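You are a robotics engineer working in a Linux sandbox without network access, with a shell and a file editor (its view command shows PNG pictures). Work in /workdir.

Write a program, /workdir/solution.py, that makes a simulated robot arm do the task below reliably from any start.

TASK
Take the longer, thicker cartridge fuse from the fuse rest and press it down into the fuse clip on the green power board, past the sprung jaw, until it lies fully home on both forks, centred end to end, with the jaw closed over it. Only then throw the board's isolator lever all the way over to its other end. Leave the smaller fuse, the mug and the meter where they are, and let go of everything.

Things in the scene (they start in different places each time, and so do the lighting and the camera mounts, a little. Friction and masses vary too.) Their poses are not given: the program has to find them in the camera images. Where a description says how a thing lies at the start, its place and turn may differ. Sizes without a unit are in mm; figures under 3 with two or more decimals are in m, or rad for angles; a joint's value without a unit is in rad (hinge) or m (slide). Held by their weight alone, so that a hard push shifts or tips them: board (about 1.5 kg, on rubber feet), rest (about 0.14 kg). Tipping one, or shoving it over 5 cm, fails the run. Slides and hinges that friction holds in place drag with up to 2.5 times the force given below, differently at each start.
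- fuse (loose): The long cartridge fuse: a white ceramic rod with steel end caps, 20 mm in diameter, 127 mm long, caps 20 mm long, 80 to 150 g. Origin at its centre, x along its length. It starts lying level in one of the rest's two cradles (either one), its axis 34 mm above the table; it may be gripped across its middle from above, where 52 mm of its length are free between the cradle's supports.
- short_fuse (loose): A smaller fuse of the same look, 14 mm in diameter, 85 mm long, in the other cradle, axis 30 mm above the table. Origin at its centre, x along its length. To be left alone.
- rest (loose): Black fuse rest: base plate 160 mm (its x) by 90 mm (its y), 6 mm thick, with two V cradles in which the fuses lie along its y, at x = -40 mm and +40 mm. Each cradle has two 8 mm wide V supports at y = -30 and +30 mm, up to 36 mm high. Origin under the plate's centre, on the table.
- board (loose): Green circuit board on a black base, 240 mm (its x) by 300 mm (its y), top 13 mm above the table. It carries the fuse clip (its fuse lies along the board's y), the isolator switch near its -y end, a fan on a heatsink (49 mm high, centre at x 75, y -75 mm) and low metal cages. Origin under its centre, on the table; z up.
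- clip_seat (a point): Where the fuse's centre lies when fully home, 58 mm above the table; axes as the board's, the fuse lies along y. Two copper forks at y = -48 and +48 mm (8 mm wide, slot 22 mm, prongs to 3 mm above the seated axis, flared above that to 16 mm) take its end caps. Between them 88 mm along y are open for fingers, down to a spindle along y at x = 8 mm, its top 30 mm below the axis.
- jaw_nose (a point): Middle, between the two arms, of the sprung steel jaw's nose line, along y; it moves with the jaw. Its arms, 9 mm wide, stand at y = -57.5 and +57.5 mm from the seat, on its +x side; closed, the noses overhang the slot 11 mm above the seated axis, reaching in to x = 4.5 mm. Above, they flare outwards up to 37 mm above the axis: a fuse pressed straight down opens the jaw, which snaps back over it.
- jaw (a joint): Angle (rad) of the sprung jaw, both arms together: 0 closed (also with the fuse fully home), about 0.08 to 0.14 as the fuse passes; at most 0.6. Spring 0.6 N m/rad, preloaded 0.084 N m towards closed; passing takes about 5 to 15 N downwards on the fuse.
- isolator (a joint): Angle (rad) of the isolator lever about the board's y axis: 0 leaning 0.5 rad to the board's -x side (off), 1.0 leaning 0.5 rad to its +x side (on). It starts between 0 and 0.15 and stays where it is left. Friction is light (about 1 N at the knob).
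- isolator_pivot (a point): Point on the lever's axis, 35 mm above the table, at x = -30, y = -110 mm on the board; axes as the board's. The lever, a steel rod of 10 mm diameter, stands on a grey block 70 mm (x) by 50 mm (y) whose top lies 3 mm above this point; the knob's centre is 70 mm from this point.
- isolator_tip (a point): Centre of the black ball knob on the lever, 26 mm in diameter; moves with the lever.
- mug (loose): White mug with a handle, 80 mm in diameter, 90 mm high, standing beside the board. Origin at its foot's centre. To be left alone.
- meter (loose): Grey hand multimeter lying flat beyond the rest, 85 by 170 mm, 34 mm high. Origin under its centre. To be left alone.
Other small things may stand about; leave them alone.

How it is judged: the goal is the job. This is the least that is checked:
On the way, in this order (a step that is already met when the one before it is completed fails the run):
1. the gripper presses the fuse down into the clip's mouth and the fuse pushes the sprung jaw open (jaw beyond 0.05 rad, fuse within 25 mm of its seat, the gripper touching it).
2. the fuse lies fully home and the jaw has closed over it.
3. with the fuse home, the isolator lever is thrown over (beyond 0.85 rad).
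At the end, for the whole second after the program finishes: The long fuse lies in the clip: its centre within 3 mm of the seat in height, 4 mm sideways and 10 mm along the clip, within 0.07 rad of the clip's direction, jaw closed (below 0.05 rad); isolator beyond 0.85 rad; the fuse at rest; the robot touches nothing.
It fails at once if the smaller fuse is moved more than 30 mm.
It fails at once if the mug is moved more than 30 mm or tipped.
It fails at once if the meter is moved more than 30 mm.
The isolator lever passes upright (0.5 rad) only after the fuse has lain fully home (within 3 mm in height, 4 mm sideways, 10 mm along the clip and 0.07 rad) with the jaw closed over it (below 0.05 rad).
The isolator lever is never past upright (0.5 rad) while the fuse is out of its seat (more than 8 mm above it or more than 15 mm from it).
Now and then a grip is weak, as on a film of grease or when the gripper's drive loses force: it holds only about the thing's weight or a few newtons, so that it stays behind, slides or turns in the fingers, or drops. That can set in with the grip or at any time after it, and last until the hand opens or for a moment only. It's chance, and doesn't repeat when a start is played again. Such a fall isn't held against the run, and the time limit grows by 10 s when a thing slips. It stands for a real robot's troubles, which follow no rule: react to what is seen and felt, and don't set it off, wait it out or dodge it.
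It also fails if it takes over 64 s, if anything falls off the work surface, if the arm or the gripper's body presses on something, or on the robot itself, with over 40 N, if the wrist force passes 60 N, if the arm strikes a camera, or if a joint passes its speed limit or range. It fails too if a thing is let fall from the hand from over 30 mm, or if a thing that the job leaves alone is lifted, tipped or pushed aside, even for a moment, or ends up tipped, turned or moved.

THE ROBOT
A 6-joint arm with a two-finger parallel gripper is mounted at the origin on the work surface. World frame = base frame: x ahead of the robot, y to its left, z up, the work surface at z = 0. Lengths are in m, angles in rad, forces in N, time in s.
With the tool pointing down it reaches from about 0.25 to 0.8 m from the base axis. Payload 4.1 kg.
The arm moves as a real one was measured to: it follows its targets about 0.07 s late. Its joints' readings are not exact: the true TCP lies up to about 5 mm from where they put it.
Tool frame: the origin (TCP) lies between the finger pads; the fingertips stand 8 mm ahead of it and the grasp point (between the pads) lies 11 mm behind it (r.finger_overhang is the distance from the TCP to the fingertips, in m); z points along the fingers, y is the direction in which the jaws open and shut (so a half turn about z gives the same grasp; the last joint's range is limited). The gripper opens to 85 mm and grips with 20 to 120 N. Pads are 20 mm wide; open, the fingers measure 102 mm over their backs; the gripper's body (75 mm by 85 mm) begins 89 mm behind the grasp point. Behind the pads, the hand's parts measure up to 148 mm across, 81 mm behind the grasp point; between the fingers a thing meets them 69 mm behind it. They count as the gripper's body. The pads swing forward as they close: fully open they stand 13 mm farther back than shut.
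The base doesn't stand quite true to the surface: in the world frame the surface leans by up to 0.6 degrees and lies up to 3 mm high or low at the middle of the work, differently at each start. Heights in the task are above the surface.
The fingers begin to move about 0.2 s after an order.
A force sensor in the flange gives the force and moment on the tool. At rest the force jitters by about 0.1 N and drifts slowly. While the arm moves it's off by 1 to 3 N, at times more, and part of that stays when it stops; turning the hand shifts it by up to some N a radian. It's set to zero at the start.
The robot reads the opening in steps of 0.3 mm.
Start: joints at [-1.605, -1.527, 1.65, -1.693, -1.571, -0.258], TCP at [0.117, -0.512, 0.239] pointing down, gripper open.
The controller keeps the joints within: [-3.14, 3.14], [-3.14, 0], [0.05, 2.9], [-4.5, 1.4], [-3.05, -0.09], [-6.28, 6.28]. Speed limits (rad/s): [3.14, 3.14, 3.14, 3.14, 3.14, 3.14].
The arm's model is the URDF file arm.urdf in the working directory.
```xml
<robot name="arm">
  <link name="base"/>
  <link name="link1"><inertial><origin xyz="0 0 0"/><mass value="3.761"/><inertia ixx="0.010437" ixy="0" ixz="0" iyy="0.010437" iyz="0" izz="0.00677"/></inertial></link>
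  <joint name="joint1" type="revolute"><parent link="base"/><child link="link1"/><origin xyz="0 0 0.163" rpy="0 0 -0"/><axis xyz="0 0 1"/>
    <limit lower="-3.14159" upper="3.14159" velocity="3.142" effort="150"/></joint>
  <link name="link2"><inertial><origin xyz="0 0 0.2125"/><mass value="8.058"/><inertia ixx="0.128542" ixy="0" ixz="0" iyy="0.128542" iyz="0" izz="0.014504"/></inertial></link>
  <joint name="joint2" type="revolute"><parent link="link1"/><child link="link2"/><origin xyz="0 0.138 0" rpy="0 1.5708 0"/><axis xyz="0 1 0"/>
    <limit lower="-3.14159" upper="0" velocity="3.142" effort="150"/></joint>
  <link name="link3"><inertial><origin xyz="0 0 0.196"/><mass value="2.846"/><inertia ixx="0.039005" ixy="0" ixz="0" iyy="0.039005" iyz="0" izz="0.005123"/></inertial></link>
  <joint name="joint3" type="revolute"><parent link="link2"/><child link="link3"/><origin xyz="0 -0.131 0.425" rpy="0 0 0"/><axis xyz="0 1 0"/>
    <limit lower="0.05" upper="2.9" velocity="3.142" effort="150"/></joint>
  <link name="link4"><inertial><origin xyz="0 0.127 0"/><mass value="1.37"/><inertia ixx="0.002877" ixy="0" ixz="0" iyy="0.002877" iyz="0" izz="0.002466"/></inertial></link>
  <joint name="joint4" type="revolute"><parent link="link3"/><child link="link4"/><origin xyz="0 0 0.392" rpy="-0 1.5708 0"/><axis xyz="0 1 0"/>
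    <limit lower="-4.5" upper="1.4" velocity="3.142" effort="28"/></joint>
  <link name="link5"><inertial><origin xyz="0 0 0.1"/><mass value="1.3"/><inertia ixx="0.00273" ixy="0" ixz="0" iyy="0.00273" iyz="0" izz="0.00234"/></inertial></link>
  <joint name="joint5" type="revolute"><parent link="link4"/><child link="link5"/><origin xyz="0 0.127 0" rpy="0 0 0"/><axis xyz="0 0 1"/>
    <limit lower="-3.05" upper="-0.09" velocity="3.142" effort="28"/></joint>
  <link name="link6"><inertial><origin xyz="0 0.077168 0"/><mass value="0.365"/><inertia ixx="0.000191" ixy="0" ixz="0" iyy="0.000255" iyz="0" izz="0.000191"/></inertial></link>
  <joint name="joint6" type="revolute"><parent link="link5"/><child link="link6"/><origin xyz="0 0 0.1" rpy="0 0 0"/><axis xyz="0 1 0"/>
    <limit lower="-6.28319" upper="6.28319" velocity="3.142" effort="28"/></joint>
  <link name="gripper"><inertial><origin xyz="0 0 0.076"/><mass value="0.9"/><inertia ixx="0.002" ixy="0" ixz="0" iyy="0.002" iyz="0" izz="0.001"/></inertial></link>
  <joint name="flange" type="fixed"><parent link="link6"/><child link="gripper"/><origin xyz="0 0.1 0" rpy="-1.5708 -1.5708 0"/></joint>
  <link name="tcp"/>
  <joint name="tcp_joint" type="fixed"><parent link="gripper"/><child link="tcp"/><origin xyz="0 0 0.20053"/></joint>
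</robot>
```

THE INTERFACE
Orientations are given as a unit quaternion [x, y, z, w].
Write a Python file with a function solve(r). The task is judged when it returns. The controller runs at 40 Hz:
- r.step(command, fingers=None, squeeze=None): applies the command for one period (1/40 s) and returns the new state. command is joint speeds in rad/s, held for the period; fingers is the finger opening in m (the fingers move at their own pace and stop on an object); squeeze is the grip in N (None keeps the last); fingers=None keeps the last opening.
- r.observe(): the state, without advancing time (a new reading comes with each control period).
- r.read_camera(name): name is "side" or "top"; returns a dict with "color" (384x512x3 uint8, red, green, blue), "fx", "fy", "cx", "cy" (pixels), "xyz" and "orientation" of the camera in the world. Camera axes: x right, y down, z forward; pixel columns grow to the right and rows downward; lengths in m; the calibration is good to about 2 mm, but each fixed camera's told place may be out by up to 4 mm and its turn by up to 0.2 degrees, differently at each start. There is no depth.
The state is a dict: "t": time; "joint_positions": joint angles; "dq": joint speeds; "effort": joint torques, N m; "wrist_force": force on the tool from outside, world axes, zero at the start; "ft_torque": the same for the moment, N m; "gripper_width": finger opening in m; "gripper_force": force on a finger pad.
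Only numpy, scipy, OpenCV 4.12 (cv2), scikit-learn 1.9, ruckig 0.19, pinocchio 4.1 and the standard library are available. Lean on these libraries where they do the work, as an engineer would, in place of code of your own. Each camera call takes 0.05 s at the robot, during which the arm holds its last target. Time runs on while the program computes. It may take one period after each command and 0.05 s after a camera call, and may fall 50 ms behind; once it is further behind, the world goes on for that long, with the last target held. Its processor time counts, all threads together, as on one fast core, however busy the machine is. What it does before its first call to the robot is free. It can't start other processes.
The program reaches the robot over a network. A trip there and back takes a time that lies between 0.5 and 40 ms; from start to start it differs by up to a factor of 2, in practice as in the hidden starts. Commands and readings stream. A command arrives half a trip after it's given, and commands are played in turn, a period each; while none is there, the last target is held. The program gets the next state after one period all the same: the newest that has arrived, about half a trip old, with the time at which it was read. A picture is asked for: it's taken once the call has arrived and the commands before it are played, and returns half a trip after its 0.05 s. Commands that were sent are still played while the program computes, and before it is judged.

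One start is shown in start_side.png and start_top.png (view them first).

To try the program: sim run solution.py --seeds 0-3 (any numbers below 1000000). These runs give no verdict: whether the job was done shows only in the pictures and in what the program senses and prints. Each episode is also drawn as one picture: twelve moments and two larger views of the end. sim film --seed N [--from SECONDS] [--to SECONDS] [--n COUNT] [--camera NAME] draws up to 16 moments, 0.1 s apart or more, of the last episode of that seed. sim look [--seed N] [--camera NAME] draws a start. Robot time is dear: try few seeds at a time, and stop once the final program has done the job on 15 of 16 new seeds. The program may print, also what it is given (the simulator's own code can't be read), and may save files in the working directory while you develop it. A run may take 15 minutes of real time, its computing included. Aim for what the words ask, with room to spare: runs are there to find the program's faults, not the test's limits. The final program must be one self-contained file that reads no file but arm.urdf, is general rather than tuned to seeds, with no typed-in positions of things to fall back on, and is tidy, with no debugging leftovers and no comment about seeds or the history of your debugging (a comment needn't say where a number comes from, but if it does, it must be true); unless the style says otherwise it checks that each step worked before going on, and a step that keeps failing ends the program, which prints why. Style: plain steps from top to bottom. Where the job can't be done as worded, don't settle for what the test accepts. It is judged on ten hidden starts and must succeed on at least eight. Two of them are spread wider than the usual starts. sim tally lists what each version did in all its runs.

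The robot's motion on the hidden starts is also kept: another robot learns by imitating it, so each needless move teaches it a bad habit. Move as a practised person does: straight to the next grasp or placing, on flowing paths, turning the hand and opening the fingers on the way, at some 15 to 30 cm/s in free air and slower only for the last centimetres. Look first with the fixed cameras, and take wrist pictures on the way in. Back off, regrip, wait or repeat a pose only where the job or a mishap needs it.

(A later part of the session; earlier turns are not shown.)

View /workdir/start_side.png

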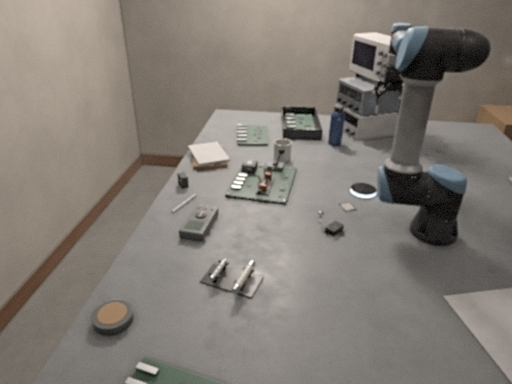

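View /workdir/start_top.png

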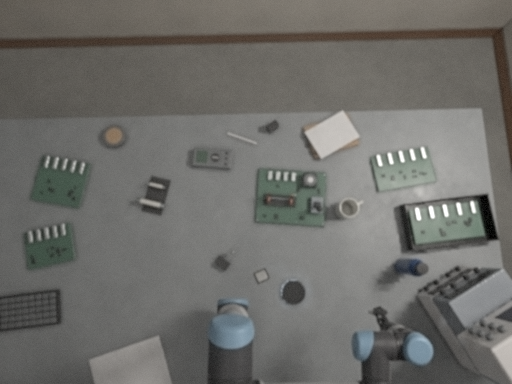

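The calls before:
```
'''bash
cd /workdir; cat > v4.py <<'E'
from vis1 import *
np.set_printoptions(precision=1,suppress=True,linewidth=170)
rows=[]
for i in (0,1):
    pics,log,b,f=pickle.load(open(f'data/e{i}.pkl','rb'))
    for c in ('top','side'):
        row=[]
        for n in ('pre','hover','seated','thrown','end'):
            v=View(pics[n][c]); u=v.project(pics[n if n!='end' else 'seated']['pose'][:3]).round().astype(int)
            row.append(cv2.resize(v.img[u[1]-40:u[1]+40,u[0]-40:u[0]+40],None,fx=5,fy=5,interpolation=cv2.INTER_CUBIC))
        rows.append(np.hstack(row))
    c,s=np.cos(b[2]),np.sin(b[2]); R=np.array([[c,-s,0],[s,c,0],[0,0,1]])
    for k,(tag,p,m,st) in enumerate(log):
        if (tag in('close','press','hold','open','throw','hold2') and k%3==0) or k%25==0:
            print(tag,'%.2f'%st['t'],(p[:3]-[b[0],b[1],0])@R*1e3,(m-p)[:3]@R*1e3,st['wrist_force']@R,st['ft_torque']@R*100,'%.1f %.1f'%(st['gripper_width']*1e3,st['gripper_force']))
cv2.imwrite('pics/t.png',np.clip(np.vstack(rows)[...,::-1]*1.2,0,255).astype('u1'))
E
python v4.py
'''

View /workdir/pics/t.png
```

```text
reach 0.12 [-222.  -497.1  247.1] [-0.  0.  0.] [ 0.1 -0.1  0. ] [-0.1 -0.1 -0.3] 85.5 0.0
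reach 0.75 [-185.3 -412.7  244.3] [ -6.7 -15.8   0.5] [-1.6 -1.8  0.7] [-2.9  2.3  0.1] 50.0 0.0
reach 1.38 [-120.9 -250.1  238. ] [ -5.9 -16.2   0.7] [-0.7  1.  -1.5] [-0.1  1.1 -0. ] 50.0 0.0
reach 2.00 [-66.4 -84.1 230. ] [ -4.8 -16.6   0.9] [-0.1 -0.3 -0.1] [-0.1  0.5  0.6] 50.0 0.0
reach 2.62 [-26.5  85.8 218.7] [ -3.  -17.    1.4] [ 0.5 -0.6 -0.5] [ 0.3 -0.7  0. ] 50.0 0.0
reach 3.25 [-10.6 258.8 200. ] [ -0.1 -17.1   2.5] [ 0.6 -0.4  0.4] [ 2.  -3.2  0. ] 50.0 0.0
reach 3.88 [-23.5 425.2 152.2] [  1.7 -14.8   8.6] [1.  1.1 0.7] [ 6.6 -0.6 -0.7] 50.0 0.0
reach 4.50 [-27.7 465.9  48.9] [-0.1 -0.1  6.3] [ 0.5  0.  -0.9] [ 2.1 -1.6 -0.4] 50.0 0.0
close 5.22 [-27.7 466.   34. ] [-0.  0.  0.] [ 0.1  0.1 -0.3] [ 2.3  0.1 -0.4] 50.0 0.0
close 5.25 [-27.7 466.   34. ] [-0.  0.  0.] [ 0.1 -0.3 -0.3] [ 3.1 -0.5 -0.5] 50.0 0.0
close 5.33 [-27.7 466.   34. ] [-0.  0.  0.] [ 0.3  0.1 -0.2] [ 2.7 -0.8  0. ] 50.0 0.0
close 5.40 [-27.7 466.   34. ] [-0.  0.  0.] [ 0.1  0.1 -0.4] [ 3.5 -0.6 -0. ] 50.0 0.0
close 5.47 [-27.7 466.   34. ] [-0.  0.  0.] [ 0.1 -0.  -0.3] [ 2.5 -0.5 -0.7] 40.5 0.0
close 5.55 [-27.7 466.   34. ] [-0.  0.  0.] [ 0.3 -0.1 -0.1] [ 2.8 -0.4 -0.4] 29.0 0.0
close 5.62 [-27.7 466.   34. ] [0.1 0.  0.1] [-1.2 -1.3  6.3] [-29.5  41.9   6.5] 18.1 26.4
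close 5.70 [-27.7 466.   34. ] [0.1 0.1 0.2] [-0.2 -0.4  1.9] [-7.8  4.2  4.7] 17.1 41.8
close 5.78 [-27.7 466.   34. ] [0.1 0.1 0.2] [ 0.1 -0.4  2.1] [-8.1  4.3  4.6] 17.1 41.8
close 5.85 [-27.7 466.   34. ] [0.1 0.1 0.2] [ 0.2 -0.5  1.7] [-9.   0.3  4.4] 17.1 41.7
close 5.92 [-27.7 466.   34. ] [0.1 0.  0.1] [0.8 0.  0.6] [  5.  -11.9   2.7] 19.1 10.1
close 6.00 [-27.7 466.   34. ] [0.1 0.  0.1] [ 0.8 -0.1  0.5] [ 2.  -9.1  3.8] 19.1 10.1
close 6.08 [-27.7 466.   34. ] [0.1 0.  0.1] [ 0.5 -0.3  0.5] [ 1.3 -8.2  2.4] 19.1 10.1
close 6.15 [-27.7 466.   34. ] [0.1 0.  0.1] [ 0.8 -0.2  0.3] [ 1.9 -9.2  2.5] 19.1 10.1
carry 6.58 [-27.7 465.9  45.1] [-0.2 -0.1 -5.8] [ 0.4  0.  -2.4] [ 10.1 -14.2   0.2] 19.1 10.7
carry 7.21 [-25.9 370.2 140.6] [-0.2 16.5 -4.4] [ 0.3  0.4 -1.1] [ 4.2 -2.7 -0.7] 15.5 45.9
carry 7.83 [-22.8 198.9 158.4] [-0.3 17.  -0.3] [ 1.9  1.3 -1.3] [ 3.6 -7.8  0.7] 15.5 45.9
carry 8.46 [-20.3  65.8 137.6] [-0.1  7.7  3.8] [ 2.3 -0.8 -1.2] [ -6.9 -11.6   1.1] 15.5 45.9
carry 9.08 [-20.  50. 115.] [-0.1  0.  -0.1] [ 2.5 -0.9 -1.4] [ -0.8 -10.3  -0.3] 15.5 45.9
press 9.43 [-20.   50.  114.2] [-0.1  0.   0.6] [ 2.7 -0.8 -1.1] [-1.3 -8.   0.5] 15.5 45.9
press 9.51 [-20.  50. 112.] [0.  0.  1.7] [ 3.  -0.4 -1.6] [ -0.5 -11.5   0.3] 15.5 45.9
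press 9.58 [-20.   50.  109.8] [-0.1  0.   1.8] [ 2.8 -0.4 -1.3] [ 0.4 -9.8  0.8] 15.5 45.9
press 9.66 [-20.   50.  107.5] [-0.1  0.   1.8] [ 3.3 -1.1 -1.2] [ -1.8 -11.   -0.1] 15.5 45.9
press 9.73 [-20.   50.  105.2] [-0.1  0.   1.7] [ 3.1 -0.4 -1.7] [  0.8 -12.4  -0.3] 15.5 45.9
press 9.81 [-20.  50. 103.] [-0.1  0.   1.7] [ 3.1 -0.6 -1.2] [ -0.  -13.    0.6] 15.5 45.9
press 9.88 [-20.   50.  100.7] [-0.1  0.   1.7] [ 2.8 -0.8 -1.5] [ -0.7 -11.1  -0. ] 15.5 45.9
press 9.96 [-20.   50.   98.5] [-0.1  0.   1.7] [ 2.7 -0.9 -1.6] [ -2.1 -11.2   0.3] 15.5 45.9
press 10.03 [-20.   50.   96.2] [-0.1  0.   1.7] [ 2.4  0.4 -2.2] [ 0.5 -8.7  0.3] 15.5 45.9
press 10.11 [-20.  50.  94.] [-0.1  0.   1.8] [ 0.9 -0.4  2.1] [11.  50.2  9.7] 15.5 46.2
press 10.18 [-20.   50.   91.7] [-0.2  0.1  1.8] [0.5 0.1 0.7] [15.9 60.1 14.2] 15.5 46.2
press 10.26 [-20.   50.   89.5] [-0.3  0.1  1.7] [-0.3 -0.5 -0.2] [11.7 68.5 15.6] 15.5 46.1
press 10.33 [-20.   50.   88.6] [-0.4  0.1  0.6] [ 0.4 -0.2 -0.8] [ 9.7 72.9 15.9] 15.5 46.1
press 10.41 [-20.   50.   87.7] [-0.4  0.1  0.5] [-0.3 -0.1 -0.5] [ 8.9 74.5 17. ] 15.5 46.1
press 10.43 [-20.   50.   87.4] [-0.4  0.1  0.5] [ 0.3 -0.1 -0.8] [ 8.  74.3 16.2] 15.5 46.1
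press 10.48 [-20.   50.   86.8] [-0.4  0.1  0.5] [ 0.2  0.2 -0.9] [ 8.8 74.5 17.9] 15.5 46.1
press 10.56 [-20.   50.   85.9] [-0.4  0.1  0.5] [ 0.1 -0.1 -0.7] [ 5.1 68.9 17.6] 15.5 46.0
press 10.63 [-20.  50.  85.] [-0.3  0.1  0.5] [ 1.6 -0.5 -0. ] [ 0.2 42.6 21.4] 15.5 46.1
press 10.71 [-20.   50.   84.1] [-0.2  0.   0.6] [ 2.3 -0.3  0.6] [-3.6 12.8 24. ] 15.5 46.2
press 10.78 [-20.   50.   83.2] [0.  0.  0.8] [ 3.  -0.6  1.1] [ -5.3 -24.   26. ] 15.5 46.3
press 10.86 [-20.   50.   82.3] [0.2 0.  0.9] [ 4.3 -0.2  1.4] [ -7.4 -58.9  25.2] 15.5 46.3
press 10.93 [-20.   50.   81.4] [ 0.3 -0.   1. ] [ 5.5 -0.3  1.1] [-11.6 -87.3  19.9] 15.5 46.3
press 11.01 [-20.   50.   80.5] [ 0.5 -0.1  1.1] [ 6.8 -0.2  1.5] [ -15.8 -125.1   19.3] 15.5 46.3
press 11.06 [-20.   50.   79.9] [ 0.6 -0.1  1.2] [ 7.7 -0.4  1.6] [ -16.2 -147.2   20.6] 15.5 46.3
press 11.08 [-19.9  50.   79.6] [ 0.6 -0.1  1.2] [ 7.7 -0.7  0.9] [ -15.3 -154.9   21.7] 15.5 46.3
press 11.16 [-19.8  50.   78.7] [ 0.6 -0.1  1.2] [ 7.6 -0.5  0.1] [ -12.2 -172.5   24.9] 15.5 46.3
press 11.23 [-19.6  50.   77.8] [ 0.5 -0.   1.1] [ 7.9 -0.2 -0.8] [  -8.3 -172.7   27.1] 15.5 46.2
press 11.31 [-19.5  50.   76.9] [ 0.4 -0.   1. ] [ 7.4 -0.8 -1.4] [  -4.7 -158.2   25.6] 15.5 46.1
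press 11.38 [-19.4  50.   76. ] [ 0.5 -0.   1. ] [ 6.9 -0.6 -0.5] [  -5.6 -145.3   22.1] 15.5 46.2
press 11.46 [-19.4  50.   75.1] [ 0.5 -0.   1.1] [ 6.4 -0.7  3.9] [  -4.7 -107.    21.8] 15.5 46.6
press 11.53 [-19.4  50.   74.2] [ 0.8 -0.1  1.6] [-0.2 -0.5 20.2] [ 2.1 86.7 12.3] 15.5 47.8
hold 11.61 [-19.4  50.   73.9] [ 1.  -0.1  1.7] [-4.1 -0.4 29.8] [  2.6 208.2   5.7] 15.5 48.6
hold 11.68 [-19.4  50.   73.9] [ 1.1 -0.   1.7] [-4.1 -0.2 29.4] [ -0.8 213.9   4.7] 15.5 48.6
hold 11.76 [-19.4  50.   73.9] [ 1.1 -0.   1.7] [-4.  -0.3 28.6] [ -0.9 208.    4.3] 15.5 48.5
hold 11.83 [-19.4  50.   73.9] [ 1.1 -0.1  1.7] [-4.  -0.3 28.4] [ -0.7 208.2   5.1] 15.5 48.5
open 12.01 [-19.4  50.   73.9] [ 1.1 -0.1  1.7] [-3.8 -0.5 28.3] [ -1.1 206.9   5. ] 15.5 48.5
open 12.08 [-19.4  50.   73.9] [ 1.1 -0.   1.7] [-3.9 -0.5 28.5] [ -0.9 207.1   5.6] 15.5 48.5
open 12.16 [-19.4  50.   73.9] [ 1.1 -0.   1.7] [-4.  -0.2 28.4] [ -1.6 206.9   5.6] 15.5 48.5
open 12.23 [-19.4  50.   73.9] [ 0.5 -0.   0.8] [ 2.4 -0.2 -0. ] [-0.3 -6.   0.2] 25.3 0.0
open 12.31 [-19.4  50.   73.9] [0.  0.  0.1] [ 2.3 -0.1  0.1] [ 1.4 -8.   0.3] 36.5 0.0
open 12.38 [-19.4  50.   73.9] [0. 0. 0.] [2.3 0.1 0.2] [ 1.5 -8.9  1.2] 45.7 0.0
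open 12.41 [-19.4  50.   73.9] [0. 0. 0.] [ 2.2 -0.1  0.1] [ 1.1 -8.6  0.3] 46.1 0.0
open 12.46 [-19.4  50.   73.9] [0. 0. 0.] [ 2.2 -0.1  0. ] [ 1.2 -9.4  1. ] 46.1 0.0
open 12.53 [-19.4  50.   73.9] [-0.  0.  0.] [2.4 0.1 0.2] [ 1.5 -8.8  1.3] 46.1 0.0
open 12.61 [-19.4  50.   73.9] [-0.  0.  0.] [ 2.5 -0.2  0.2] [ 1.1 -9.6  0.9] 46.1 0.0
tolever 13.03 [-19.5  49.6  99.2] [-0.1  0.3 -9.4] [ 3.3 -0.4 -0.9] [  2.  -10.6  -0. ] 46.1 0.0
tolever 13.66 [-48.8 -68.1 165.6] [ 3.9 14.7  1.5] [ 2.6 -0.7  0.3] [-4.1 -8.4  1. ] 46.1 0.0
tolever 14.28 [ -59.2 -110.   102.9] [-0.1  0.   3.6] [ 3.1 -0.4 -0.4] [ -0.8 -11.3   0.8] 46.1 0.0
throw 14.81 [ -55.8 -110.    99.7] [-3.   0.1 -1. ] [ 1.7 -0.1  0. ] [-1.2  7.2  0. ] 46.1 0.0
throw 14.88 [ -50.7 -110.   101.2] [-4.2  0.  -1.2] [ 2.7 -1.1 -0.9] [ 0.3 -8.4  0.5] 46.1 0.0
throw 14.96 [ -45.5 -110.   102.5] [-4.3 -0.  -1. ] [ 2.2 -0.4  0.3] [ 1.  -8.8  0.6] 46.1 0.0
throw 15.01 [ -42.  -110.   103.2] [-4.3 -0.  -0.9] [-0.1 -0.8  0.9] [ 0.4 64.5  0.3] 46.1 1.2
throw 15.03 [ -40.2 -110.   103.5] [-4.5 -0.  -0.8] [-5.9 -0.3 10.1] [ 14.1 265.7  -2.6] 46.1 4.3
throw 15.11 [ -35.5 -110.   104.2] [-4.  -0.1 -0.5] [-1.5  0.1  4.6] [  2.7 112.3  -1.6] 46.1 2.0
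throw 15.18 [ -31.3 -110.   104.7] [-3.6 -0.1 -0.3] [-0.3  0.4  3.2] [ 2.3 84.7 -0.6] 46.1 1.5
throw 15.26 [ -27.1 -110.   105. ] [-3.5 -0.  -0.1] [-0.  -0.5  2.3] [ 1.4 69.9 -0.7] 46.1 1.3
throw 15.33 [ -22.9 -110.   105. ] [-3.5 -0.   0.1] [-0.1 -0.   1.6] [ 2.5 59.6 -0. ] 46.1 1.1
throw 15.41 [ -18.7 -110.   104.7] [-3.5 -0.   0.3] [ 0.8 -0.7  2.4] [ 0.7 52.7 -0.1] 46.1 1.0
throw 15.48 [ -14.5 -110.   104.2] [-3.5 -0.   0.5] [ 0.3 -0.5  2.4] [ 1.2 46.2 -0. ] 46.1 0.9
throw 15.56 [ -10.4 -110.   103.5] [-3.5 -0.   0.7] [ 1.6 -1.   1.6] [ 0.9 38.8 -0.2] 46.1 0.8
throw 15.63 [  -6.3 -110.   102.5] [-3.4 -0.   0.9] [ 1.9 -0.1  1.3] [ 1.7 35.4  0.4] 46.1 0.7
throw 15.71 [  -2.3 -110.   101.2] [-3.3 -0.   1.1] [2.1 0.3 2.3] [ 3.8 31.4  1. ] 46.1 0.7
throw 15.78 [  -0.2 -110.   100.4] [-1.8 -0.   0.6] [2.3 0.2 0.6] [ 1.2 21.3  0.1] 46.1 0.6
throw 15.86 [   1.3 -110.    99.9] [-1.3 -0.   0.5] [ 1.3 -0.2  1. ] [-0.1 26.1  0.2] 46.1 0.6
throw 15.93 [   2.8 -110.    99.2] [-1.3 -0.   0.5] [1.5 0.3 0.8] [ 3.  26.5  1. ] 46.1 0.6
throw 16.01 [   4.3 -110.    98.6] [-1.2 -0.   0.6] [ 1.2 -0.1  1.6] [ 2.6 24.6 -0.9] 46.1 0.6
throw 16.08 [   5.7 -110.    97.9] [-1.2 -0.   0.6] [ 2.  -0.1  0.9] [ 2.2 23.2 -0.4] 46.1 0.5
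throw 16.16 [   7.1 -110.    97.2] [-1.2 -0.   0.6] [ 1.6 -0.2  0.9] [ 0.8 23.5 -0.2] 46.1 0.5
throw 16.23 [   8.6 -110.    96.4] [-1.2 -0.   0.6] [ 1.6 -0.2  1.1] [ 1.6 22.2 -0.1] 46.1 0.5
throw 16.26 [   8.9 -110.    96.4] [-1.  -0.   0.4] [ 1.8 -0.4  1.1] [ 0.3 21.3 -0.2] 46.1 0.5
throw 16.31 [   9.5 -110.    96.4] [-0.9 -0.   0.1] [ 1.5 -0.8  1.2] [-0.5 25.   0.5] 46.1 0.6
throw 16.38 [  10.4 -110.    96.4] [-0.8 -0.  -0. ] [ 0.7 -0.7  0.4] [ 0.2 40.  -0.9] 46.1 0.8
throw 16.46 [  11.3 -110.    96.4] [-0.9  0.  -0.1] [ 1.  -0.5 -0.3] [-0.4 45.6  0.8] 46.1 0.8
throw 16.53 [  12.2 -110.    96.4] [-1.   0.  -0.2] [ 0.5 -0.2 -1.1] [-1.3 50.5  0.2] 46.1 0.8
throw 16.61 [  13.1 -110.    96.4] [-1.   0.  -0.2] [ 0.7 -0.  -1.4] [ 0.9 51.4  0.6] 46.1 0.7
throw 16.68 [  14.  -110.    96.4] [-1.   0.  -0.2] [ 0.  -0.2 -1.3] [ 1.3 51.8 -0.3] 46.1 0.7
throw 16.76 [  14.9 -110.    96.4] [-1.   0.  -0.2] [ 0.2  0.1 -1.3] [ 2.  52.5 -0.3] 46.1 0.7
throw 16.83 [  15.8 -110.    96.4] [-1.   0.  -0.2] [ 0.7 -0.  -1.2] [ 2.  50.4 -0. ] 46.1 0.7
throw 16.88 [  16.4 -110.    96.4] [-1.   0.  -0.2] [ 1.4 -0.3 -0.7] [ 1.5 48.6 -0.1] 46.1 0.7
throw 16.91 [  16.7 -110.    96.4] [-1.   0.  -0.2] [ 0.9 -0.5 -0.9] [ 0.2 63.1 -0.1] 46.1 0.9
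throw 16.98 [  17.6 -110.    96.4] [-1.3  0.1 -0.4] [-3.4 -0.4 -0.3] [ -2.8 188.8  -0.1] 46.1 2.8
hold2 17.06 [  17.6 -110.    96.4] [-0.8  0.  -0.4] [-3.4 -0.3  0.4] [ -0.5 183.5   0.1] 46.1 2.8
hold2 17.13 [  17.6 -110.    96.4] [-0.7  0.  -0.4] [-3.8 -0.3  0.4] [ -1.2 190.3  -0.7] 46.1 2.9
hold2 17.21 [  17.6 -110.    96.4] [-0.7  0.1 -0.4] [-3.7 -0.2  0.1] [ -1.7 190.4   0. ] 46.1 2.9
hold2 17.28 [  17.6 -110.    96.4] [-0.7  0.1 -0.4] [-3.8 -0.1  0.3] [ -1.  189.2   0.3] 46.1 2.9
leave 17.62 [  13.6 -110.   100.7] [ 1.6  0.  -3.3] [ 3.   0.  -1.4] [ -0.7 -13.    0.2] 46.1 0.0
leave 18.24 [   9.6 -110.   189.1] [ 0.1 -0.  -5.5] [ 2.  -1.5 -0.8] [-0.3 -8.7  0.6] 46.1 0.0
reach 0.12 [-516.8 -158.7  247.1] [-0. -0.  0.] [ 0.1  0.2 -0. ] [-0.3  0.   0.2] 85.5 0.0
reach 0.75 [-439.9 -118.1  244.2] [-14.2  -7.7   0.5] [ 1.1  0.8 -2.3] [-0.   1.7  0.7] 50.0 0.0
reach 1.38 [-297.3  -35.8  237.8] [-13.7  -8.5   0.7] [2.8 1.8 0.6] [ 1.  -2.   3.2] 50.0 0.0
reach 2.00 [-161.5   55.   229.5] [-13.   -9.5   1. ] [ 2.6  2.8 -0.6] [ 1.2 -2.5  6.5] 50.0 0.0
reach 2.62 [-36.6 157.5 217.8] [-11.6 -10.8   1.4] [2.8 4.9 1.4] [ 2.  -3.7  7.9] 50.0 0.0
reach 3.25 [ 68.4 276.5 198. ] [ -9.  -12.6   2.6] [ 3.1  6.4 -1.1] [ 3.3 -4.3 10.1] 50.0 0.0
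reach 3.88 [144.9 403.8 144.5] [ -6.  -10.8   9.8] [ 0.4  7.9 -0.7] [10.4 -5.4 10.3] 50.0 0.0
reach 4.50 [158.7 427.8  44.8] [-0.1 -0.   5.4] [0.6 7.4 0.7] [ 5.5 -2.   9. ] 50.0 0.0
close 5.22 [158.7 427.8  34. ] [ 0. -0.  0.] [0.3 7.  0.7] [ 5.3 -3.3 10.3] 50.0 0.0
close 5.25 [158.7 427.8  34. ] [0. 0. 0.] [0.2 7.  0.5] [ 5.6 -2.5 10.4] 50.0 0.0
close 5.33 [158.7 427.8  34. ] [0. 0. 0.] [0.3 7.  0.8] [ 5.1 -2.3 10.2] 50.0 0.0
close 5.40 [158.7 427.8  34. ] [ 0. -0.  0.] [0.4 6.9 0.6] [ 5.7 -3.8  9.2] 47.7 0.0
close 5.47 [158.7 427.8  34. ] [ 0. -0.  0.] [0.3 7.2 0.5] [ 5.9 -2.4  9.9] 36.5 0.0
close 5.55 [158.7 427.8  34. ] [ 0.1 -0.1  0.1] [2.2 5.6 1.3] [-29.3 -40.5  11. ] 25.3 0.6
close 5.62 [158.7 427.8  34. ] [ 0.2 -0.   0.3] [-0.8  7.7  4.3] [11.  27.2  8.2] 17.1 41.3
close 5.70 [158.7 427.8  34. ] [ 0.2 -0.   0.3] [-0.7  7.5  3.7] [11.3 21.5  8.1] 17.1 41.3
close 5.78 [158.7 427.8  34. ] [ 0.2 -0.   0.3] [-1.   7.7  3.8] [11.  21.9  7.8] 17.1 41.3
close 5.85 [158.7 427.8  34. ] [ 0.2 -0.   0.3] [-0.8  7.6  3.7] [10.9 21.   7.6] 17.1 41.3
close 5.92 [158.7 427.8  34. ] [ 0.2 -0.   0.3] [-0.9  7.5  3.6] [11.3 21.5  8.1] 17.1 41.3
close 6.00 [158.7 427.8  34. ] [ 0.2 -0.   0.3] [-1.1  7.4  3.8] [11.5 20.2  8. ] 17.1 41.3
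close 6.08 [158.7 427.8  34. ] [ 0.2 -0.   0.3] [-0.9  7.5  3.8] [10.1 20.5  8. ] 17.1 41.3
close 6.15 [158.7 427.8  34. ] [ 0.2 -0.   0.3] [-0.9  7.5  3.8] [10.8 21.4  7.5] 17.1 41.3
carry 6.58 [158.6 427.7  48.1] [-0.3  0.1 -6.8] [-0.2  7.4 -1.7] [ 7.  -2.8  9.9] 17.1 40.9
carry 7.21 [115.6 336.7 141.7] [ 7.  14.6 -4. ] [-1.1  8.  -1.9] [ 7.  -1.6 10.5] 17.1 40.9
carry 7.83 [ 43.9 185.1 158.4] [ 7.2 15.  -0.3] [-2.3  9.   0.4] [ 3.6 -0.9  8.3] 17.1 40.9
carry 8.46 [-12.7  65.4 138.3] [3.3 7.1 3.6] [-2.5  7.  -1.1] [-1.6  3.4  8.6] 17.1 40.9
carry 9.08 [-20.  50. 115.] [-0.1  0.1 -0.1] [-2.5  7.1 -1.2] [3.4 0.4 7.1] 17.1 40.9
press 9.43 [-20.   50.  114.2] [-0.   0.1  0.6] [-2.4  7.1 -0.9] [5.4 1.3 7.8] 17.1 40.9
press 9.51 [-20.  50. 112.] [ 0.  -0.   1.8] [-2.6  7.1 -0.6] [ 5.1 -0.8  7.1] 17.1 40.9
press 9.58 [-20.   50.  109.8] [-0.   0.   1.8] [-2.6  7.9 -0.3] [ 4.8 -0.3  8.2] 17.1 40.9
press 9.66 [-20.   50.  107.5] [-0.   0.   1.8] [-2.6  6.7 -0.6] [ 4.  -0.9  7.3] 17.1 40.9
press 9.73 [-20.   50.  105.2] [-0.   0.1  1.8] [-2.4  7.1 -0.4] [ 5.2 -0.3  7.8] 17.1 40.9
press 9.81 [-20.  50. 103.] [-0.   0.1  1.7] [-2.7  6.7 -0.3] [ 4.2 -0.1  8. ] 17.1 40.9
press 9.88 [-20.   50.  100.7] [-0.1  0.   1.7] [-2.7  7.  -1. ] [ 3.3 -0.   7.8] 17.1 40.9
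press 9.96 [-20.   50.   98.5] [-0.   0.1  1.7] [-2.8  6.8 -1.3] [3.  0.5 7.5] 17.1 40.9
press 10.03 [-20.   50.   96.2] [-0.1  0.1  1.7] [-2.3  6.8 -0.8] [5.3 0.3 7.7] 17.1 40.9
press 10.11 [-20.  50.  94.] [-0.   0.1  1.7] [-2.6  7.1 -0.3] [ 5.1 -0.3  8.2] 17.1 40.9
press 10.18 [-20.   50.   91.7] [-0.   0.1  1.8] [-2.   7.3 -0.3] [ 3.8 -0.6  6.5] 17.1 40.9
press 10.26 [-20.   50.   89.5] [-0.1  0.1  1.8] [-2.3  6.8 -0.5] [ 4.1 -0.4  7.8] 17.1 40.9
press 10.33 [-20.   50.   88.6] [-0.1  0.1  0.7] [-2.4  6.9 -1.3] [5.1 0.6 8.3] 17.1 40.9
press 10.41 [-20.   50.   87.7] [-0.1  0.1  0.6] [-2.4  6.9 -0.7] [ 4.3 -0.4  7.1] 17.1 40.9
press 10.43 [-20.   50.   87.4] [-0.1  0.1  0.6] [-2.4  7.1 -0.3] [ 5.3 -0.7  7.1] 17.1 40.9
press 10.48 [-20.   50.   86.8] [-0.1  0.1  0.6] [-2.   7.1 -0.3] [ 5.4 -0.7  7.7] 17.1 40.9
press 10.56 [-20.   50.   85.9] [-0.1  0.1  0.6] [-2.5  7.1 -1.2] [4.8 0.1 7.5] 17.1 40.9
press 10.63 [-20.  50.  85.] [-0.   0.1  0.6] [-2.3  7.  -1.3] [ 4.4 -0.6  7.3] 17.1 40.9
press 10.71 [-20.   50.   84.1] [-0.1  0.1  0.6] [-2.4  6.9 -0.8] [5.2 0.4 7.7] 17.1 40.9
press 10.78 [-20.   50.   83.2] [-0.1  0.1  0.6] [-2.1  7.4 -1. ] [4.4 0.2 6.5] 17.1 40.9
press 10.86 [-20.   50.   82.3] [-0.1  0.1  0.6] [-2.1  7.4 -0.6] [ 5.4 -0.6  7.1] 17.1 40.9
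press 10.93 [-20.   50.   81.4] [-0.1  0.1  0.6] [-2.4  7.  -1. ] [ 4.1 -0.7  7.3] 17.1 40.9
press 11.01 [-20.   50.   80.5] [-0.   0.1  0.6] [-2.5  7.  -1.1] [4.6 0.3 6.7] 17.1 40.9
press 11.06 [-20.   50.   79.9] [-0.1  0.1  0.6] [-2.5  7.4 -0.9] [ 3.8 -0.2  6.2] 17.1 40.9
press 11.08 [-20.   50.   79.6] [-0.1  0.1  0.6] [-2.7  7.4 -0.4] [3.9 0.  7.1] 17.1 40.9
press 11.16 [-20.   50.   78.7] [-0.1  0.1  0.6] [-2.3  6.9 -1.3] [ 4.7 -0.5  6.9] 17.1 40.9
press 11.23 [-20.   50.   77.8] [-0.1  0.1  0.6] [-2.8  6.8 -0.8] [ 4.1 -0.2  7.7] 17.1 40.9
press 11.31 [-20.   50.   76.9] [-0.1  0.   0.6] [-3.4  7.1 -0.2] [ 8.6 22.  11.6] 17.1 40.9
press 11.38 [-20.  50.  76.] [-0.1  0.   0.7] [-4.   7.   1.1] [14.1 54.7 15.8] 17.1 41.0
press 11.46 [-20.   50.   75.1] [-0.2  0.   0.7] [-4.4  6.9  0.8] [14.1 58.6 16.5] 17.1 41.0
press 11.53 [-20.   50.   74.2] [-0.2  0.   0.7] [-4.5  6.5  0.5] [12.7 60.7 17.7] 17.1 41.0
press 11.61 [-20.   50.   73.3] [-0.2  0.   0.6] [-5.   7.3  0.1] [12.1 63.1 18.1] 17.1 41.0
press 11.68 [-20.   50.   72.4] [-0.2  0.   0.6] [-5.2  6.6 -0.3] [11.  66.1 18.6] 17.1 41.0
press 11.76 [-20.   50.   71.5] [-0.2  0.   0.6] [-4.   7.1  0.1] [ 7.4 50.6 22.5] 17.1 41.0
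press 11.83 [-20.   50.   70.6] [-0.1 -0.   0.7] [-3.8  6.9  1.1] [ 4.6 30.4 26.7] 17.1 41.1
press 11.91 [-20.   50.   69.7] [-0.  -0.   0.8] [-2.9  7.2  1.2] [ 1.2 10.1 30.9] 17.1 41.2
press 11.98 [-20.   50.   68.8] [ 0.1 -0.1  0.9] [-1.3  6.7  2.3] [  1.3 -33.1  33. ] 17.1 41.4
press 12.06 [-20.   50.   67.9] [ 0.4 -0.1  1.1] [0.4 7.2 4.2] [  3.3 -83.8  32.2] 17.1 41.5
press 12.13 [-20.  50.  67.] [ 0.6 -0.2  1.2] [2.1 7.2 4.8] [   2.3 -135.2   31.7] 17.1 41.6
press 12.21 [-19.8  50.   66.1] [ 0.7 -0.2  1.4] [3.8 7.5 5.6] [   0.8 -179.4   30.4] 17.1 41.6
press 12.28 [-19.4  50.   65.2] [ 0.7 -0.2  1.5] [4.3 7.3 4.9] [  -3.4 -200.4   31.2] 17.1 41.6
press 12.31 [-19.3  50.   64.9] [ 0.6 -0.2  1.5] [4.5 7.2 4.7] [  -6.6 -201.8   29.8] 17.1 41.5
press 12.36 [-19.   50.   64.3] [ 0.6 -0.2  1.4] [4.3 6.9 3.6] [ -11.2 -196.5   29.9] 17.1 41.5
press 12.43 [-18.6  50.   63.4] [ 0.5 -0.2  1.3] [3.3 6.5 2.8] [ -14.  -181.8   32.7] 17.1 41.4
press 12.51 [-18.4  50.   62.5] [ 0.5 -0.1  1.2] [3.1 7.2 1.8] [ -12.4 -169.7   35.6] 17.1 41.3
press 12.58 [-18.1  50.   61.6] [ 0.4 -0.   1. ] [ 2.9  7.4 -0.4] [  -7.2 -151.1   39.7] 17.1 41.2
press 12.66 [-18.   50.   60.7] [0.4 0.  0.9] [ 1.4  7.3 -0.6] [  -4.1 -123.8   40.7] 17.1 41.2
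press 12.73 [-18.   50.   59.8] [0.4 0.1 0.9] [1.9 7.1 0.6] [   1.9 -137.    34.7] 17.1 41.2
press 12.81 [-18.   50.   58.9] [0.5 0.  0.9] [ 1.7  7.4 -0.2] [   0.6 -127.8   32.9] 17.1 41.2
press 12.88 [-17.9  50.   58. ] [ 0.5 -0.   1.1] [0.4 9.2 9.9] [ 64.4 -77.1  28.3] 17.1 42.0
press 12.93 [-17.9  50.   57.4] [ 0.7 -0.2  1.5] [-0.8 10.3 16.1] [ 91.8 -36.2  21.8] 17.1 42.5
press 12.96 [-17.9  50.   57.1] [ 0.8 -0.4  1.7] [-1.5 10.6 19.4] [105.4 -17.8  19. ] 17.1 42.8
hold 13.03 [-17.9  50.   56.8] [ 1.  -0.7  1.8] [-3.4 11.6 27. ] [142.5  29.1  11.9] 17.1 43.4
hold 13.11 [-17.9  50.   56.8] [ 1.1 -0.7  1.8] [-3.4 11.7 25.9] [137.9  27.5  11.3] 17.1 43.4
hold 13.18 [-17.9  50.   56.8] [ 1.1 -0.7  1.9] [-3.2 11.5 25.3] [135.7  24.1  11. ] 17.1 43.3
hold 13.26 [-17.9  50.   56.8] [ 1.1 -0.7  1.9] [-3.3 11.5 25.2] [135.2  23.3  11.2] 17.1 43.3
open 13.43 [-17.9  50.   56.8] [ 1.1 -0.7  1.9] [-3.2 11.5 25.3] [133.7  22.5  11.8] 17.1 43.3
open 13.51 [-17.9  50.   56.8] [ 1.1 -0.7  1.9] [-3.3 11.5 25.4] [133.7  23.   11.8] 17.1 43.3
open 13.58 [-17.9  50.   56.8] [ 1.1 -0.7  1.9] [-3.5 11.4 25.3] [134.4  24.   10.7] 17.1 43.3
open 13.66 [-17.9  50.   56.8] [ 0.3 -0.2  0.7] [-2.1  7.   0.1] [6.8 1.9 7. ] 26.6 0.0
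open 13.73 [-17.9  50.   56.8] [0.  0.  0.1] [-2.4  7.4  0.1] [ 3.8 -0.4  7.3] 37.8 0.0
open 13.81 [-17.9  50.   56.8] [ 0. -0.  0.] [-2.2  7.3 -0.1] [3.9 0.2 7.5] 45.7 0.0
open 13.88 [-17.9  50.   56.8] [0. 0. 0.] [-2.2  7.3 -0.1] [ 4.4 -0.4  7.3] 46.1 0.0
open 13.96 [-17.9  50.   56.8] [-0. -0.  0.] [-2.4  7.4 -0.1] [ 4.8 -0.5  7.2] 46.1 0.0
open 14.03 [-17.9  50.   56.8] [-0. -0.  0.] [-2.1  7.6 -0.2] [4.4 0.5 7.4] 46.1 0.0
tolever 14.28 [-17.9  50.   61.2] [-0.1  0.1 -2.8] [-3.   7.4 -0.3] [3.3 0.7 8.9] 46.1 0.0
tolever 14.91 [-32.8  -7.7 164.9] [ 4.6 16.1 -3.6] [-2.4  7.2  2. ] [ 9.8 -0.8  8.4] 46.1 0.0
tolever 15.53 [ -59.1 -109.7  122.7] [0.  0.5 7.9] [-2.7  7.4 -0.1] [-0.7  1.2  7. ] 46.1 0.0
throw 16.26 [ -59.2 -110.    98.6] [-0. -0.  0.] [-3.   6.8  0.6] [ 4.3 -0.5  8.3] 46.1 0.0
throw 16.31 [ -55.8 -110.    99.7] [-2.9  0.1 -1. ] [-3.9  7.2 -0.1] [ 3.9 18.2  7.8] 46.1 0.0
throw 16.38 [ -50.7 -110.   101.2] [-4.3 -0.  -1.2] [-2.8  6.9  0.1] [3.1 2.7 8. ] 46.1 0.0
throw 16.46 [ -45.5 -110.   102.5] [-4.3 -0.1 -1. ] [-2.7  7.3 -0.4] [4.2 0.2 7.3] 46.1 0.0
throw 16.53 [ -40.2 -110.   103.5] [-4.4 -0.  -0.8] [-3.1  7.6 -0.2] [ 4.6 -0.   8.6] 46.1 0.0
throw 16.61 [ -35.5 -110.   104.2] [-4.  -0.1 -0.5] [-5.5  7.5  2.9] [20.5 95.8  4.2] 46.1 1.6
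throw 16.68 [ -31.3 -110.   104.7] [-3.7 -0.1 -0.3] [-5.2  7.2  3. ] [13.9 79.   5.1] 46.1 1.3
throw 16.76 [ -27.1 -110.   105. ] [-3.6 -0.1 -0. ] [-4.8  7.4  2.2] [11.6 68.7  4.9] 46.1 1.1
throw 16.83 [ -22.9 -110.   105. ] [-3.6 -0.1  0.2] [-4.4  7.8  1.3] [10.8 60.1  6.5] 46.1 1.0
throw 16.88 [ -20.1 -110.   104.8] [-3.6 -0.1  0.3] [-4.4  7.   1.8] [ 9.4 56.   5.6] 46.1 0.9
throw 16.91 [ -18.7 -110.   104.7] [-3.6 -0.1  0.3] [-4.2  6.8  1.3] [ 9.7 54.9  5.8] 46.1 0.9
throw 16.98 [ -14.5 -110.   104.2] [-3.6 -0.1  0.5] [-5.   7.1  2.5] [ 9.5 49.7  6.4] 46.1 0.8
throw 17.06 [ -10.4 -110.   103.5] [-3.5 -0.1  0.7] [-4.4  7.2  1.3] [ 8.1 45.3  5.9] 46.1 0.7
throw 17.13 [  -6.3 -110.   102.5] [-3.5 -0.1  0.9] [-4.3  8.   1.7] [ 8.6 41.8  7.4] 46.1 0.7
throw 17.21 [  -2.3 -110.   101.2] [-3.4 -0.1  1.1] [-4.1  8.   0.8] [ 7.7 39.2  6.7] 46.1 0.6
throw 17.28 [  -0.2 -110.   100.4] [-1.8 -0.1  0.7] [-2.9  6.6  0.9] [ 5.9 25.8  6.7] 46.1 0.6
throw 17.36 [   1.3 -110.    99.9] [-1.3 -0.   0.5] [-3.4  6.7  0.4] [ 7.5 33.2  6.1] 46.1 0.5
throw 17.43 [   2.8 -110.    99.2] [-1.3 -0.   0.5] [-3.9  7.2  1.1] [ 8.1 33.   6.6] 46.1 0.5
throw 17.51 [   4.3 -110.    98.6] [-1.3 -0.1  0.6] [-3.7  6.9  0.6] [ 6.8 31.5  6.5] 46.1 0.5
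throw 17.58 [   5.7 -110.    97.9] [-1.3 -0.1  0.6] [-3.4  7.3  1. ] [ 7.2 30.5  7.3] 46.1 0.5
throw 17.66 [   7.1 -110.    97.2] [-1.3 -0.1  0.7] [-4.2  7.4  0.8] [ 7.1 32.   7.4] 46.1 0.5
throw 17.73 [   8.6 -110.    96.4] [-1.2 -0.1  0.7] [-3.3  7.6  1.1] [ 7.2 30.8  6.7] 46.1 0.5
throw 17.81 [   9.5 -110.    96.4] [-0.9 -0.   0.1] [-3.6  7.4  1.3] [ 5.5 29.5  7.6] 46.1 0.5
throw 17.88 [  10.4 -110.    96.4] [-0.8 -0.   0. ] [-3.2  7.3  0.9] [ 6.3 30.5  7.2] 46.1 0.5
throw 17.96 [  11.3 -110.    96.4] [-0.9 -0.  -0. ] [-4.   7.5 -0.8] [ 6.9 34.3  7.7] 46.1 0.6
throw 18.03 [  12.2 -110.    96.4] [-0.9  0.  -0.1] [-4.2  7.4 -1.1] [ 3.9 39.4  7.2] 46.1 0.7
throw 18.11 [  13.1 -110.    96.4] [-1.   0.  -0.2] [-4.  7. -1.] [ 5.3 43.   6. ] 46.1 0.7
throw 18.13 [  13.4 -110.    96.4] [-1.   0.  -0.2] [-4.2  7.1 -1. ] [ 7.  43.7  6.7] 46.1 0.7
throw 18.18 [  14.  -110.    96.4] [-1.   0.  -0.2] [-4.3  7.  -0.6] [ 9.4 46.   6.4] 46.1 0.7
throw 18.26 [  14.9 -110.    96.4] [-1.   0.  -0.2] [-4.   6.9 -0.6] [11.4 49.3  5.8] 46.1 0.7
throw 18.33 [  15.8 -110.    96.4] [-1.   0.  -0.2] [-4.4  7.  -0.6] [13.5 51.9  6.2] 46.1 0.7
throw 18.41 [  16.7 -110.    96.4] [-1.   0.  -0.2] [-4.4  7.  -0.3] [14.7 52.5  6. ] 46.1 0.7
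throw 18.48 [  17.6 -110.    96.4] [-1.   0.  -0.1] [-4.8  7.4 -0.3] [14.5 51.5  5.7] 46.1 0.7
throw 18.56 [  18.5 -110.    96.4] [-1.   0.  -0.1] [-4.9  7.2 -0.6] [14.3 52.2  6.7] 46.1 0.7
throw 18.63 [  19.4 -110.    96.4] [-1.1  0.  -0.2] [-7.1  7.8 -0.4] [ 24.2 141.3   2.7] 46.1 2.0
throw 18.71 [  20.3 -110.    96.4] [-1.3 -0.  -0.2] [-7.6  6.9 -0.2] [ 18.5 147.3   2.8] 46.1 2.0
throw 18.76 [  20.9 -110.    96.4] [-1.3 -0.  -0.2] [-7.4  6.9 -0.3] [ 13.4 145.    4. ] 46.1 2.0
throw 18.78 [  21.2 -110.    96.4] [-1.3 -0.  -0.2] [-7.9  7.6 -0.4] [ 11.2 145.1   4. ] 46.1 2.0
throw 18.86 [  22.1 -110.    96.4] [-1.3 -0.1 -0.2] [-7.5  6.9 -0.1] [  7.8 144.4   4.9] 46.1 2.0
throw 18.93 [  23.  -110.    96.4] [-1.3 -0.1 -0.2] [-7.6  6.5  0. ] [  5.4 143.3   3.9] 46.1 1.9
throw 19.01 [  23.9 -110.    96.4] [-1.3 -0.1 -0.2] [-7.7  6.6 -0.4] [  3.1 142.9   5.4] 46.1 1.9
throw 19.08 [  24.8 -110.    96.4] [-1.3 -0.1 -0.2] [-7.5  6.5 -0.6] [  2.5 141.8   4.3] 46.1 1.9
throw 19.16 [  25.7 -110.    96.4] [-1.3 -0.1 -0.2] [-8.   6.7 -0.6] [  1.9 141.9   6.1] 46.1 1.9
throw 19.23 [  26.6 -110.    96.4] [-1.3 -0.1 -0.2] [-7.2  6.4 -0.6] [  1.8 140.7   4.4] 46.1 1.9
hold2 19.31 [  26.6 -110.    96.4] [-0.7 -0.1 -0.2] [-6.5  6.5 -0.8] [ -0.1 131.8   4.2] 46.1 1.8
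hold2 19.38 [  26.6 -110.    96.4] [-0.6 -0.1 -0.2] [-7.   6.6 -0.7] [ -3.2 141.    4.3] 46.1 1.9
hold2 19.46 [  26.6 -110.    96.4] [-0.6 -0.1 -0.2] [-6.8  6.6 -0.7] [ -3.3 138.9   5.1] 46.1 1.8
hold2 19.53 [  26.6 -110.    96.4] [-0.6 -0.1 -0.2] [-6.8  6.6 -0.7] [ -2.7 138.    4.8] 46.1 1.8
leave 20.11 [  18.9 -110.   138.1] [  0.3   0.1 -11.8] [-2.8  7.6 -1. ] [2.9 1.5 7.6] 46.1 0.0
leave 20.73 [  18.6 -110.   199.7] [ 0.  -0.1 -0.9] [-2.7  7.1  0.6] [3.9 0.4 8.3] 46.1 0.0
```

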